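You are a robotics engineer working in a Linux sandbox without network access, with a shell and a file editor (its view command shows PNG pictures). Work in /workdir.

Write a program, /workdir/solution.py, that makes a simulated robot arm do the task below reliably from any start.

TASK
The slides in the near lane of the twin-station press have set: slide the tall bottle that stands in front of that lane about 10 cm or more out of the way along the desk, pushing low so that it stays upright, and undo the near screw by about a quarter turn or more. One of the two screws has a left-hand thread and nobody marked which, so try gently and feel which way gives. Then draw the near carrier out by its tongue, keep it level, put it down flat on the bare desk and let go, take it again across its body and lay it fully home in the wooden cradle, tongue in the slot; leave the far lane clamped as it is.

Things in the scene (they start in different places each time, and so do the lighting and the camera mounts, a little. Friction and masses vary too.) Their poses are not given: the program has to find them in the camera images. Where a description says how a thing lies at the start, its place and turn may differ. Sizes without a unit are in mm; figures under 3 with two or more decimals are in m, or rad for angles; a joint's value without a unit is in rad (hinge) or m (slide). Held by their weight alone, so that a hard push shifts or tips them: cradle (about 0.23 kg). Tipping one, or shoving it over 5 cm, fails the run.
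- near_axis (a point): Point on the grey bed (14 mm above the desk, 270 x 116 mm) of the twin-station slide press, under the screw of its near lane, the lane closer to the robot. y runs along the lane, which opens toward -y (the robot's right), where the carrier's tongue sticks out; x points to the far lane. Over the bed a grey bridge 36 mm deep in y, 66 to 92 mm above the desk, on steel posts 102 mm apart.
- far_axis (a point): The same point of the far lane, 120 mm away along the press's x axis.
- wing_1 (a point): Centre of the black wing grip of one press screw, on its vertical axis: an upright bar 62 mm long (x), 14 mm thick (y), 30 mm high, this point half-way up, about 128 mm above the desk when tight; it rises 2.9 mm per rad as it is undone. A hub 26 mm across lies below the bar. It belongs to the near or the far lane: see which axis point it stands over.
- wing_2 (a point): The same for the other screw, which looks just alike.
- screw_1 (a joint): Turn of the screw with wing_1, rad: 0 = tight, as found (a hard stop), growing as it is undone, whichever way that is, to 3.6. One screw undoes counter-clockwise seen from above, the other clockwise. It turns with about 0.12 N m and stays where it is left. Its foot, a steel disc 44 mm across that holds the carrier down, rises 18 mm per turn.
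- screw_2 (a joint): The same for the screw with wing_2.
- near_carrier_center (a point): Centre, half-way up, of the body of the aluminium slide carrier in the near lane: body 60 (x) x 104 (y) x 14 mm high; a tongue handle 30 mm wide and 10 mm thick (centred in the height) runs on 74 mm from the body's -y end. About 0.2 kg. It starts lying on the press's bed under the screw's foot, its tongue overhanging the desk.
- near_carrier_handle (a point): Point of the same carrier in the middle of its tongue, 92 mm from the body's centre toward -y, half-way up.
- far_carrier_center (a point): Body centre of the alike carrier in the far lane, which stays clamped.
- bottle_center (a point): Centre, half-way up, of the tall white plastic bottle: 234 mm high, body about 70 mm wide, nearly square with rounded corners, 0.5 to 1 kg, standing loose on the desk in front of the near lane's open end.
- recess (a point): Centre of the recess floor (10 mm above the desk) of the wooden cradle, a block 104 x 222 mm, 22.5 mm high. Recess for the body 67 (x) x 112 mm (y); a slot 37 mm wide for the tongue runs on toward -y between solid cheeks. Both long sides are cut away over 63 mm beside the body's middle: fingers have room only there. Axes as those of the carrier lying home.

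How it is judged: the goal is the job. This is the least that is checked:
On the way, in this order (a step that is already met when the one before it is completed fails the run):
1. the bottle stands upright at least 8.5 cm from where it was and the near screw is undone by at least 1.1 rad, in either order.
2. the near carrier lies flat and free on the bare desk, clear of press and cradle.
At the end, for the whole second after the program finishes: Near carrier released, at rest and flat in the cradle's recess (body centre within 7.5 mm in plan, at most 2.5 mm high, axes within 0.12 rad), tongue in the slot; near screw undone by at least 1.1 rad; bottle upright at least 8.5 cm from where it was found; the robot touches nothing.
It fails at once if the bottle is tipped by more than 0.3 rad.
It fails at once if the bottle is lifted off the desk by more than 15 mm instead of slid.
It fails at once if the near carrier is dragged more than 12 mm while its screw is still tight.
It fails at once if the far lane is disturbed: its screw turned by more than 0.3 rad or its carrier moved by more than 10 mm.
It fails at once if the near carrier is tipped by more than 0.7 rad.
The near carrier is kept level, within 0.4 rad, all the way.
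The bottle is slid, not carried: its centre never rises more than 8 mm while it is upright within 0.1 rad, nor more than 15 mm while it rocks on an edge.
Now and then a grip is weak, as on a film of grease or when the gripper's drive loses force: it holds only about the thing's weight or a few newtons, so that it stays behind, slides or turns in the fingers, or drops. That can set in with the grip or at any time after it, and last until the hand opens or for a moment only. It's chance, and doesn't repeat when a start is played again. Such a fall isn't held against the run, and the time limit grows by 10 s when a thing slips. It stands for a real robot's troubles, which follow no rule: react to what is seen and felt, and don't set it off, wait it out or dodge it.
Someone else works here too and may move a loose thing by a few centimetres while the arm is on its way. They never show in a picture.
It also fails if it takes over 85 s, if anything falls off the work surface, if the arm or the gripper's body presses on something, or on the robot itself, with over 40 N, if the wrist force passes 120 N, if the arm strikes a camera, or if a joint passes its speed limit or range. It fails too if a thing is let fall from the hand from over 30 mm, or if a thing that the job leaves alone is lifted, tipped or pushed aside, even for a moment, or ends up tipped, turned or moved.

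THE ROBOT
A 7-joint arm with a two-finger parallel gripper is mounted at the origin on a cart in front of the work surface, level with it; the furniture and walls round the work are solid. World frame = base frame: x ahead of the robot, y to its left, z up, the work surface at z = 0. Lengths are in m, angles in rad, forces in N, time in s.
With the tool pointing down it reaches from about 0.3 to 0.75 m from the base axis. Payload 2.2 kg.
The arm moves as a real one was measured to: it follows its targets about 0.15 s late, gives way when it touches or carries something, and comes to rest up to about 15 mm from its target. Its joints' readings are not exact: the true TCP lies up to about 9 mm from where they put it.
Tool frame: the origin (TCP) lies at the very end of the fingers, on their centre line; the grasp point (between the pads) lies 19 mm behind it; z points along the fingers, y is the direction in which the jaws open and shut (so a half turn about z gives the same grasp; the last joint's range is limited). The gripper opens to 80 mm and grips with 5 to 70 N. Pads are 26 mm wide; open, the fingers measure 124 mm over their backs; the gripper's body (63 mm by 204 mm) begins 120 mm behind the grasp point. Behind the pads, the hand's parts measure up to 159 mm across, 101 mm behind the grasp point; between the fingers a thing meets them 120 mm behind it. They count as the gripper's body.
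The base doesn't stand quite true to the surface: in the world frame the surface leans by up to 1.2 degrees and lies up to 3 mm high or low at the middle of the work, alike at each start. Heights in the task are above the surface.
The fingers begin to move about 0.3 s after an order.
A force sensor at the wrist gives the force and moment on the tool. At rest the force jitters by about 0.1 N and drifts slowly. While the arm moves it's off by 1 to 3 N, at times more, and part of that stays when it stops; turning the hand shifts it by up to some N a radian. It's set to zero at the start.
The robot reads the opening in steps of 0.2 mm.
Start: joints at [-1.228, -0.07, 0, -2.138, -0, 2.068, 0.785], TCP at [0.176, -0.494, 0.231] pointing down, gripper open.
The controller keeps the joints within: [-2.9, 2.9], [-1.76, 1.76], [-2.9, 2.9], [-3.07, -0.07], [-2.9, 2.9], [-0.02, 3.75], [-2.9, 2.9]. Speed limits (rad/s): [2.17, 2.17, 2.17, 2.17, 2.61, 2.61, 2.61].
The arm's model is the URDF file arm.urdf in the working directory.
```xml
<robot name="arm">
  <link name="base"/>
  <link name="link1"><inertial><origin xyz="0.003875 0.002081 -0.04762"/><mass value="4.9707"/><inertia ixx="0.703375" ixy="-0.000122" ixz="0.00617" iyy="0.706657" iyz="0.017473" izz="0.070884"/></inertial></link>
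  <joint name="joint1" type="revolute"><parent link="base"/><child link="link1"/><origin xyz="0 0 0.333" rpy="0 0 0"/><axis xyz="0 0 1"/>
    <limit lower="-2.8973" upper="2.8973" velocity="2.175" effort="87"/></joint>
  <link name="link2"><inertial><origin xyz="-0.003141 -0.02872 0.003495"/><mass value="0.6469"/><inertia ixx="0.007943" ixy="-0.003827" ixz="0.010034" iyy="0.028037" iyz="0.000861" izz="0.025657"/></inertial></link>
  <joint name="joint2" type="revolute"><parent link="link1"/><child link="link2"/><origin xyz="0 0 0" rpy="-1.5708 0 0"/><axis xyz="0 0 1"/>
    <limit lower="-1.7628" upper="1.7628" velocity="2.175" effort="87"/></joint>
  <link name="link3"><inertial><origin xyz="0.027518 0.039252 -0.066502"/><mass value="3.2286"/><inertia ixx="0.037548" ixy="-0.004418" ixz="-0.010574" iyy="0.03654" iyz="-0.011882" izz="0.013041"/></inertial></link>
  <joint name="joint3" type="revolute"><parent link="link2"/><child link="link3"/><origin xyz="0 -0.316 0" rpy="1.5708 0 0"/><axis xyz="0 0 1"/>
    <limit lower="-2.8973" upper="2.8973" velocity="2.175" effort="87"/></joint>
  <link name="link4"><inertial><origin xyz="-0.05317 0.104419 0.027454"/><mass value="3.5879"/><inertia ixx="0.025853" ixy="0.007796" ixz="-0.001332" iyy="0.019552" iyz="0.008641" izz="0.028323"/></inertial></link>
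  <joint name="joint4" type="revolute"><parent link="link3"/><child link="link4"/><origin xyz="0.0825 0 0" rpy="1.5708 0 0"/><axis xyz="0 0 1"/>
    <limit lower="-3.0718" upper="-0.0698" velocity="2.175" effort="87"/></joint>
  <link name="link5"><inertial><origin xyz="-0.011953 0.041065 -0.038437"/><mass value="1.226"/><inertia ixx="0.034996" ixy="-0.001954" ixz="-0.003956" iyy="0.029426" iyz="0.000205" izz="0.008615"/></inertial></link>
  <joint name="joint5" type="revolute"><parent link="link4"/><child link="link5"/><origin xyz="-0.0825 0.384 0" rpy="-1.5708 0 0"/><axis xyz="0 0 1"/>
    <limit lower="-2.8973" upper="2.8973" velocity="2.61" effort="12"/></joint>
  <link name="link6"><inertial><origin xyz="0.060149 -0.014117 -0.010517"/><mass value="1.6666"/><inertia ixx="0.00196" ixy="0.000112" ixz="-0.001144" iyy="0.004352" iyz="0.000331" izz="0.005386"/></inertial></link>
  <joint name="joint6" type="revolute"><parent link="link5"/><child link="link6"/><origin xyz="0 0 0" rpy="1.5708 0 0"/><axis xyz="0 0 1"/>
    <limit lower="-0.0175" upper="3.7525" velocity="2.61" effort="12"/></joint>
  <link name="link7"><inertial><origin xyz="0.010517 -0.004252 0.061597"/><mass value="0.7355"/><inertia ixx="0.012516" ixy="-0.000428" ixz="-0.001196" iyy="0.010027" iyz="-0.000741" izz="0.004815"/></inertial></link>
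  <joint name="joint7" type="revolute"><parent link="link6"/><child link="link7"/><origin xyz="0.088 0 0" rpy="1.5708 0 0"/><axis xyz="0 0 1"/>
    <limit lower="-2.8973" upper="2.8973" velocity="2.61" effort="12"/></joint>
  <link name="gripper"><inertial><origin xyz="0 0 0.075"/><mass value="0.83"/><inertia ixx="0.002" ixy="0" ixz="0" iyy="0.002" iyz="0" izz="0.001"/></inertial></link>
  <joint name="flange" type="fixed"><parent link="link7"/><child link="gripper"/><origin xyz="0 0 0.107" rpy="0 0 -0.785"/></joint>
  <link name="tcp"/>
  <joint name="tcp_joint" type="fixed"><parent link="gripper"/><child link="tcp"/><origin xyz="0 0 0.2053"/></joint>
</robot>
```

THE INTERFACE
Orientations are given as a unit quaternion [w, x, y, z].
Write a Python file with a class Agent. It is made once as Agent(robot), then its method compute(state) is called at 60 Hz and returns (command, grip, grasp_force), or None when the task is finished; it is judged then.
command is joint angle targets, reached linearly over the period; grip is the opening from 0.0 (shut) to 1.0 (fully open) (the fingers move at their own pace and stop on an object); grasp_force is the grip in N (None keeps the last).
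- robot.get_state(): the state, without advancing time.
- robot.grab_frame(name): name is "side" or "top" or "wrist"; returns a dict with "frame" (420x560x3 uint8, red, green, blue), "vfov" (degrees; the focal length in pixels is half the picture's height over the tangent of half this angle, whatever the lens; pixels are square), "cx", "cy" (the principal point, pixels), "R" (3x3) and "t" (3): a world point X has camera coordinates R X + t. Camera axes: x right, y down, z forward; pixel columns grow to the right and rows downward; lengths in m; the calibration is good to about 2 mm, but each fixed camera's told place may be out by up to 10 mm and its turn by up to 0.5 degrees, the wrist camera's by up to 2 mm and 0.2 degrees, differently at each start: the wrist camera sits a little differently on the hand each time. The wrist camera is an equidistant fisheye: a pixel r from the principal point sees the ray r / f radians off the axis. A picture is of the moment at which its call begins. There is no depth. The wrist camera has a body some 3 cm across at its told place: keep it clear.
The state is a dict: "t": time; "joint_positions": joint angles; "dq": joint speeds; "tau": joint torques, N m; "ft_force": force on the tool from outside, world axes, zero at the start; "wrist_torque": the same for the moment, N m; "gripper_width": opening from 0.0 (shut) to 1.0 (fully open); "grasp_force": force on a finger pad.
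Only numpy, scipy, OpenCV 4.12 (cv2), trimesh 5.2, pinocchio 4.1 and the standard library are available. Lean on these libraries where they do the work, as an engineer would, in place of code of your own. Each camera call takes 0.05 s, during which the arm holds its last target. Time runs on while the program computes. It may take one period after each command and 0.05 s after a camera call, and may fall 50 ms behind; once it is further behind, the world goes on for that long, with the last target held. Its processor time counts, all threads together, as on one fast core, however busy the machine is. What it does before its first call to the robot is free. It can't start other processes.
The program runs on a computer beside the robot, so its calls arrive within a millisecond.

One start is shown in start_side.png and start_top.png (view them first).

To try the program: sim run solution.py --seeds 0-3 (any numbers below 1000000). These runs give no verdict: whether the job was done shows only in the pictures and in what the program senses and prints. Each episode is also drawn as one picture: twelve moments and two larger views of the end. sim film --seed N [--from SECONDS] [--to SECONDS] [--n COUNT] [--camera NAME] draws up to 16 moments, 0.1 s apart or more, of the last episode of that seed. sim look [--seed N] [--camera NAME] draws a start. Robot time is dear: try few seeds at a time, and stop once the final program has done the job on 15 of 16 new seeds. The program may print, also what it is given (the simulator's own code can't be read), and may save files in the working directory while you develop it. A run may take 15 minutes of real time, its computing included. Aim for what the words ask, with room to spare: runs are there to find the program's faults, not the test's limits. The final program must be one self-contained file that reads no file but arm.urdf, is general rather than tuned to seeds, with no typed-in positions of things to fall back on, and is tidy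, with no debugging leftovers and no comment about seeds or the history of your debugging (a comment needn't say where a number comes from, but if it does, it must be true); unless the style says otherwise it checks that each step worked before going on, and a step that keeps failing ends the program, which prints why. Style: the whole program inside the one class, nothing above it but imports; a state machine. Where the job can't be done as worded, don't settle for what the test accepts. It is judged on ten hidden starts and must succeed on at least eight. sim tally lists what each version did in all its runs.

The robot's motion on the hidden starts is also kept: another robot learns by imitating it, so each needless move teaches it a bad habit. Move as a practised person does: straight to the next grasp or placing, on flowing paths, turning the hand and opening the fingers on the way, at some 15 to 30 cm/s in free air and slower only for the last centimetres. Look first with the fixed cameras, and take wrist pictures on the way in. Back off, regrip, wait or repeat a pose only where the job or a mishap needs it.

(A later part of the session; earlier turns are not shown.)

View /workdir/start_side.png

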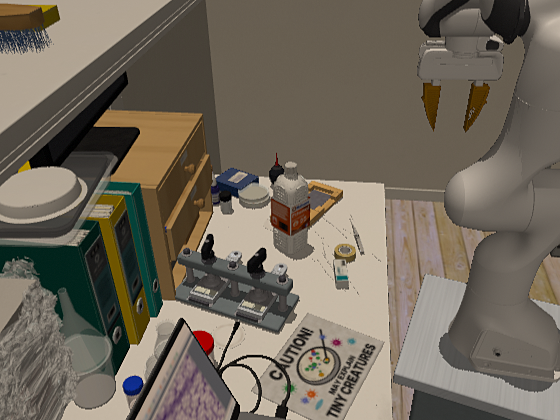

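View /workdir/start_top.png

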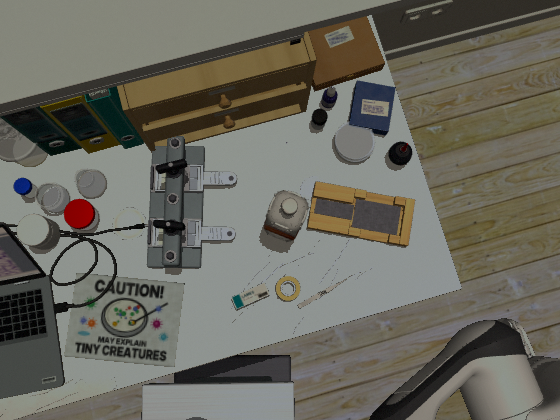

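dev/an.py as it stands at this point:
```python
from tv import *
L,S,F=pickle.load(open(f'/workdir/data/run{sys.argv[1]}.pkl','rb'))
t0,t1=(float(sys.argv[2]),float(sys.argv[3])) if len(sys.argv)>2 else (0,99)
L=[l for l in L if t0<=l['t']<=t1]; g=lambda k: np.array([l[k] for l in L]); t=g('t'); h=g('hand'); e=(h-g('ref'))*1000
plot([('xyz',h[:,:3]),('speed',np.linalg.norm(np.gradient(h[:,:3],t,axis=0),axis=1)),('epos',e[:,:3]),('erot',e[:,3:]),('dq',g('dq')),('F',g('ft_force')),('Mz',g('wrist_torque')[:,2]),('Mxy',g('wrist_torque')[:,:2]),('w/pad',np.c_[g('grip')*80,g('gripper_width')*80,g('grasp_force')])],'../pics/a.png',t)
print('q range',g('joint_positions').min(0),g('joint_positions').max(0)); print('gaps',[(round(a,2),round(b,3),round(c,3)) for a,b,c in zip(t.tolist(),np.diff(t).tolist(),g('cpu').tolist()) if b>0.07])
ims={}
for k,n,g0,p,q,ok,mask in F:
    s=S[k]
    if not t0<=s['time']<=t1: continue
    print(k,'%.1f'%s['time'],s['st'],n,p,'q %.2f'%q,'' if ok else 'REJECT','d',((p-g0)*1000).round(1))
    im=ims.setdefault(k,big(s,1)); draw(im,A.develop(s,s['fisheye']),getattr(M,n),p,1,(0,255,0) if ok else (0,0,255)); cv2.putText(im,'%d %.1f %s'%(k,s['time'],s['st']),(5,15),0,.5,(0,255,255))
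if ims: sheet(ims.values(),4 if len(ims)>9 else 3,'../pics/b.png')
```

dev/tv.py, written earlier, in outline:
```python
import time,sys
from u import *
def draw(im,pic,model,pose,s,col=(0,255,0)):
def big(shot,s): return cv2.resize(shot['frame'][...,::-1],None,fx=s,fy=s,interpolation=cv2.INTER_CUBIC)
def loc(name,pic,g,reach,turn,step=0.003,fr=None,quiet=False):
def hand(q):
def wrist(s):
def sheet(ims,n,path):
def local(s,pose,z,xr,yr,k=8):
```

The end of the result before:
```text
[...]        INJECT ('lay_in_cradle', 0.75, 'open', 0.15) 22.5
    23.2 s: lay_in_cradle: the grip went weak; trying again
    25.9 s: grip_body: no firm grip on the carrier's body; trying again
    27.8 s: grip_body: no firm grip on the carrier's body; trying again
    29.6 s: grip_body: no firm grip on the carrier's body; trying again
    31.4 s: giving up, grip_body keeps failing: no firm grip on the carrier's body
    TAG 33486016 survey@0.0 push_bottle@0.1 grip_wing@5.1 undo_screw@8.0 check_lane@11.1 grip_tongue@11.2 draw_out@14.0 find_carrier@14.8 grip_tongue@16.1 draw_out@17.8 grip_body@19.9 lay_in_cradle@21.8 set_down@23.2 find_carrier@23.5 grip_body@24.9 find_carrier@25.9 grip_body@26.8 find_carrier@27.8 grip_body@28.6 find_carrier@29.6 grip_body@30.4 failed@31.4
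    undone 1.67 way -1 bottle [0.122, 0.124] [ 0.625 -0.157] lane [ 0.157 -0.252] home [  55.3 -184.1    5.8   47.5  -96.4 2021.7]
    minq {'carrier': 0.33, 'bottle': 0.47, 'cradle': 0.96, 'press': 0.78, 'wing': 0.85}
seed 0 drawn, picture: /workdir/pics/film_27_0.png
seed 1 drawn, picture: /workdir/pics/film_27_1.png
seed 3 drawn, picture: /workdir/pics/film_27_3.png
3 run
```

```bash
cd /workdir/dev; export OMP_NUM_THREADS=1; python an.py 0 19 24 | cut -c1-140; python an.py 3 22 27 | cut -c1-140; cp ../pics/b.png ../pics/c.png; cp ../pics/a.png ../pics/d.png; python an.py 1 14 25 | cut -c1-140; python - <<'E'
from tv import *
L,S,F=pickle.load(open('/workdir/data/run0.pkl','rb')); a=[big(s,1) for s in S if s['st']=='find_carrier']
L,S,F=pickle.load(open('/workdir/data/run3.pkl','rb')); a+=[big(s,1) for s in S if s['time']>24][:3]
L,S,F=pickle.load(open('/workdir/data/run1.pkl','rb')); a+=[big(s,1) for s in S if s['time']>16][:9]
sheet(a,3,'../pics/c.png')
E
```

View /workdir/pics/c.png

View /workdir/pics/a.png

```text
q range [-0.5464  0.129  -0.1435 -2.4182 -0.0159  2.2139  0.9058] [-0.3085  0.3323 -0.0291 -2.057   0.0488  2.6428  1.9515]
gaps [(21.23, 0.183, 0.203), (21.98, 0.175, 0.199), (22.73, 0.108, 0.12)]
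15 19.2 lay_in_cradle carrier [ 0.4827 -0.2647  0.0452 -0.0206 -0.0096 -2.5065] q 0.90  d [-0.8 -1.2  0.   0.1  0.   4.9]
15 19.2 lay_in_cradle cradle [ 0.5079 -0.3597  0.0058 -0.0181 -0.0081  2.9204] q 0.93  d [-0.6 -2.9 -0.5 -0.1 -0.1  8.5]
16 21.2 find_carrier carrier [ 0.5023 -0.3845  0.0192 -0.0179 -0.008  -3.3562] q 0.27 REJECT d [ -6.9 -16.9   3.5   0.1   0.  -18.5]
16 21.2 find_carrier carrier [ 0.5053 -0.3691  0.0194  0.0333  0.0209 -3.3567] q 0.38 REJECT d [ -3.9  -1.5   3.7  51.3  28.9 -19. ]
16 21.2 find_carrier carrier [ 0.5023 -0.3833  0.0174  0.1193 -0.0213 -3.3604] q 0.34 REJECT d [ -6.8 -15.8   1.6  39.2   6.1 -23.2]
16 21.2 find_carrier carrier [ 0.5082 -0.3548  0.0248 -0.015   0.0573 -3.3577] q 0.42  d [ -0.9  12.7   9.  101.1  45.7 -19.4]
16 21.2 find_carrier carrier [ 0.5023 -0.3833  0.0173  0.1283 -0.0273 -3.3602] q 0.34 REJECT d [ -6.8 -15.8   1.6 -69.5  23.4 -23.7]
16 21.2 find_carrier carrier [ 0.5088 -0.3562  0.0314 -0.2103  0.1126 -3.3474] q 0.41 REJECT d [-0.3 11.4 15.6 23.5 77.5 -8.4]
17 21.9 find_carrier carrier [ 0.509  -0.3554  0.0258 -0.0179 -0.008  -3.3581] q 0.44  d [-0.2  1.7 10.2  0.1 -0.  36.7]
17 21.9 find_carrier carrier [ 0.5095 -0.3558  0.0261 -0.0274 -0.0881 -3.3641] q 0.49  d [  0.4   1.3  10.5  -9.4 -80.1  30.7]
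17 21.9 find_carrier carrier [ 0.5083 -0.3557  0.0241  0.0246  0.027  -3.3608] q 0.41 REJECT d [ -0.8   1.3   8.5 -54.3  60.   33.5]
17 21.9 find_carrier carrier [ 0.5095 -0.3559  0.0262 -0.0336 -0.0869 -3.3645] q 0.48  d [   0.3    1.2   10.7   81.2 -104.    30.9]
17 21.9 find_carrier carrier [ 0.5087 -0.3549  0.0285  0.1195 -0.0092 -3.363 ] q 0.41 REJECT d [ -0.5   2.2  12.9 -75.5  53.8  30.5]
17 21.9 find_carrier carrier [ 0.5061 -0.3728  0.0219 -0.2191 -0.0529 -3.3718] q 0.40 REJECT d [  -3.1  -15.7    6.4   11.8 -100.3   24.4]
18 22.7 find_carrier carrier [ 0.417  -0.2876  0.0021 -0.0183 -0.0079 -3.3047] q 0.93  d [ -4.6   3.  -11.5  -0.3   0.1 -24.1]
19 23.5 grip_body carrier [ 0.4175 -0.2862  0.0036 -0.018  -0.008  -3.303 ] q 0.87  d [ 0.5  1.4 -0.  -0.   0.   1.7]
20 23.8 grip_body carrier [ 0.4174 -0.2855  0.0036 -0.018  -0.008  -3.3013] q 0.92  d [-0.1  0.7 -0.  -0.   0.   1.6]
q range [-0.3065  0.0303 -0.1055 -2.5649 -0.1128  2.3666 -0.6115] [-0.1455  0.1985  0.0161 -2.3862 -0.0092  2.7253  0.7311]
gaps [(24.89, 0.158, 0.178)]
18 24.8 find_carrier carrier [ 0.4661 -0.1314  0.0181 -0.0181 -0.0074 -1.3854] q 0.66  d [ 1.1  2.3  7.  -0.1  0.6 39.2]
18 24.8 find_carrier carrier [ 0.4641 -0.1295  0.0076 -0.0402  0.0938 -1.3619] q 0.95  d [ -0.8   4.1  -3.6 -22.2 101.8  62.8]
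18 24.8 find_carrier carrier [ 0.464  -0.1294  0.0073 -0.0362  0.0975 -1.3612] q 0.95  d [-0.9  4.2 -3.8 -3.7  6.5 64.5]
18 24.8 find_carrier carrier [ 0.4526 -0.1325  0.0152  0.1024 -0.1384 -1.4397] q 0.51  d [-12.3   1.2   4.1 105.8 -31.5 -15.9]
18 24.8 find_carrier carrier [ 0.465  -0.1365  0.01   -0.0155  0.2023 -1.3728] q 0.47  d [ 0.1 -2.8 -1.1 34.3 -7.4 54. ]
18 24.8 find_carrier carrier [ 0.4648 -0.1289  0.0115  0.0602  0.0705 -1.3696] q 0.81  d [ -0.2   4.8   0.4  45.9 296.2  53. ]
19 25.3 grip_body carrier [ 0.4641 -0.1291  0.0076 -0.0402  0.0938 -1.3589] q 0.95  d [-0.   0.4  0.   0.   0.   3. ]
20 25.6 grip_body carrier [ 0.4645 -0.1284  0.0076 -0.0402  0.0938 -1.3525] q 0.97  d [ 0.4  0.7  0.  -0.   0.   6.4]
21 26.7 find_carrier carrier [ 0.4681 -0.1279  0.0141 -0.0181 -0.0078 -1.3492] q 0.60  d [ 3.6  0.5  3.1 -0.1  0.2  3.3]
21 26.7 find_carrier carrier [ 0.4648 -0.1291  0.0079 -0.0523  0.0967 -1.3522] q 0.98  d [  0.3  -0.7  -3.2 -34.3 104.7   0.3]
21 26.7 find_carrier carrier [ 0.4647 -0.1291  0.0077 -0.0512  0.0991 -1.3523] q 0.98  d [  0.2  -0.6  -3.3 -11.6   9.5   1.2]
21 26.7 find_carrier carrier [ 0.4531 -0.1316  0.0091 -0.0557 -0.0631 -1.3533] q 0.58  d [-11.4  -3.2  -1.9 -59.4  42.5  -1.7]
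21 26.7 find_carrier carrier [ 0.4629 -0.1293  0.0064 -0.078   0.2702 -1.3533] q 0.62  d [ -1.5  -0.9  -4.7 -12.6  63.3   1.4]
21 26.7 find_carrier carrier [ 0.4397 -0.1346  0.0109 -0.0371 -0.2081 -1.3575] q 0.38 REJECT d [-24.7  -6.2  -0.2 -67.   14.6  -7.1]
22 27.0 grip_body carrier [ 0.4647 -0.129   0.0079 -0.0523  0.0967 -1.3515] q 0.99  d [-0.1  0.1 -0.   0.   0.   0.7]
q range [-0.1296  0.0092 -0.0811 -2.5051 -0.0467  2.4963 -1.0791] [ 0.1389  0.2115  0.0145 -2.4709  0.1751  2.7174 -0.6945]
gaps [(17.12, 0.167, 0.169), (24.17, 0.1, 0.103)]
11 15.0 draw_out carrier [ 0.472   0.0696  0.0133 -0.0163 -0.0103  0.0778] q 0.75  d [-1.6  1.7 -0.6  1.6  0.1 -4. ]
12 17.1 find_carrier carrier [ 0.4728  0.0299  0.0077 -0.0177 -0.008   0.0057] q 0.80  d [ -0.4  -2.   -0.7   0.3  -0.  -13.8]
12 17.1 find_carrier carrier [ 0.4728  0.0309  0.0067  0.0775 -0.0077  0.005 ] q 0.98  d [ -0.4  -1.   -1.8  95.5   0.3 -14.5]
12 17.1 find_carrier carrier [ 0.4727  0.0296  0.0088 -0.0331 -0.0008  0.0062] q 0.82  d [ -0.5  -2.2   0.4  84.8   9.1 -13. ]
12 17.1 find_carrier carrier [ 0.4728  0.0309  0.0068  0.0793 -0.0084  0.0049] q 0.98  d [ -0.4  -1.   -1.7  -2.7  -2.4 -15. ]
12 17.1 find_carrier carrier [ 0.4728  0.0296  0.0089 -0.0358 -0.0066  0.0056] q 0.81  d [ -0.5  -2.3   0.4 202.2   5.5 -13. ]
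12 17.1 find_carrier carrier [ 0.4728  0.0309  0.0069  0.0816 -0.009   0.0048] q 0.98  d [  -0.4   -1.    -1.5 -120.4   -5.4  -15.5]
13 17.5 grip_tongue carrier [ 0.4726  0.0307  0.0067  0.0775 -0.0077  0.0048] q 0.97  d [-0.2 -0.2 -0.   0.  -0.  -0.2]
14 17.8 grip_tongue carrier [ 0.4724  0.0307  0.0067  0.0775 -0.0077  0.0048] q 0.98  d [-0.2 -0.  -0.   0.  -0.  -0.1]
15 18.9 draw_out carrier [ 0.4715  0.0313  0.0065  0.0778 -0.0076 -0.005 ] q 0.95  d [-0.8  0.6 -0.1  0.4  0.  -9.7]
16 19.1 draw_out carrier [ 0.4723  0.0272  0.0073  0.0688 -0.0093 -0.0071] q 0.95  d [-0.   0.  -0.1  0.   0.  -0. ]
17 20.4 grip_body carrier [ 0.473  -0.0085 -0.0008 -0.018  -0.008  -0.0848] q 0.94  d [ 0.1  0.3 -0.   0.  -0.   6.6]
18 21.4 grip_body carrier [ 0.4738 -0.0076 -0.0008 -0.018  -0.008  -0.0858] q 0.99  d [ 0.8  0.8 -0.   0.  -0.  -1.1]
19 24.1 find_carrier carrier [ 0.4753 -0.0085 -0.0008 -0.0178 -0.0081 -0.086 ] q 1.00  d [  0.9  -4.3 -10.    0.2  -0.1  -0.3]
20 24.4 grip_body carrier [ 0.475  -0.0084 -0.0008 -0.018  -0.008  -0.0856] q 0.98  d [-0.3  0.1 -0.   0.  -0.   0.4]
21 24.7 grip_body carrier [ 0.4751 -0.0077 -0.0008 -0.018  -0.008  -0.0858] q 0.99  d [ 0.   0.7 -0.   0.  -0.  -0.1]
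```

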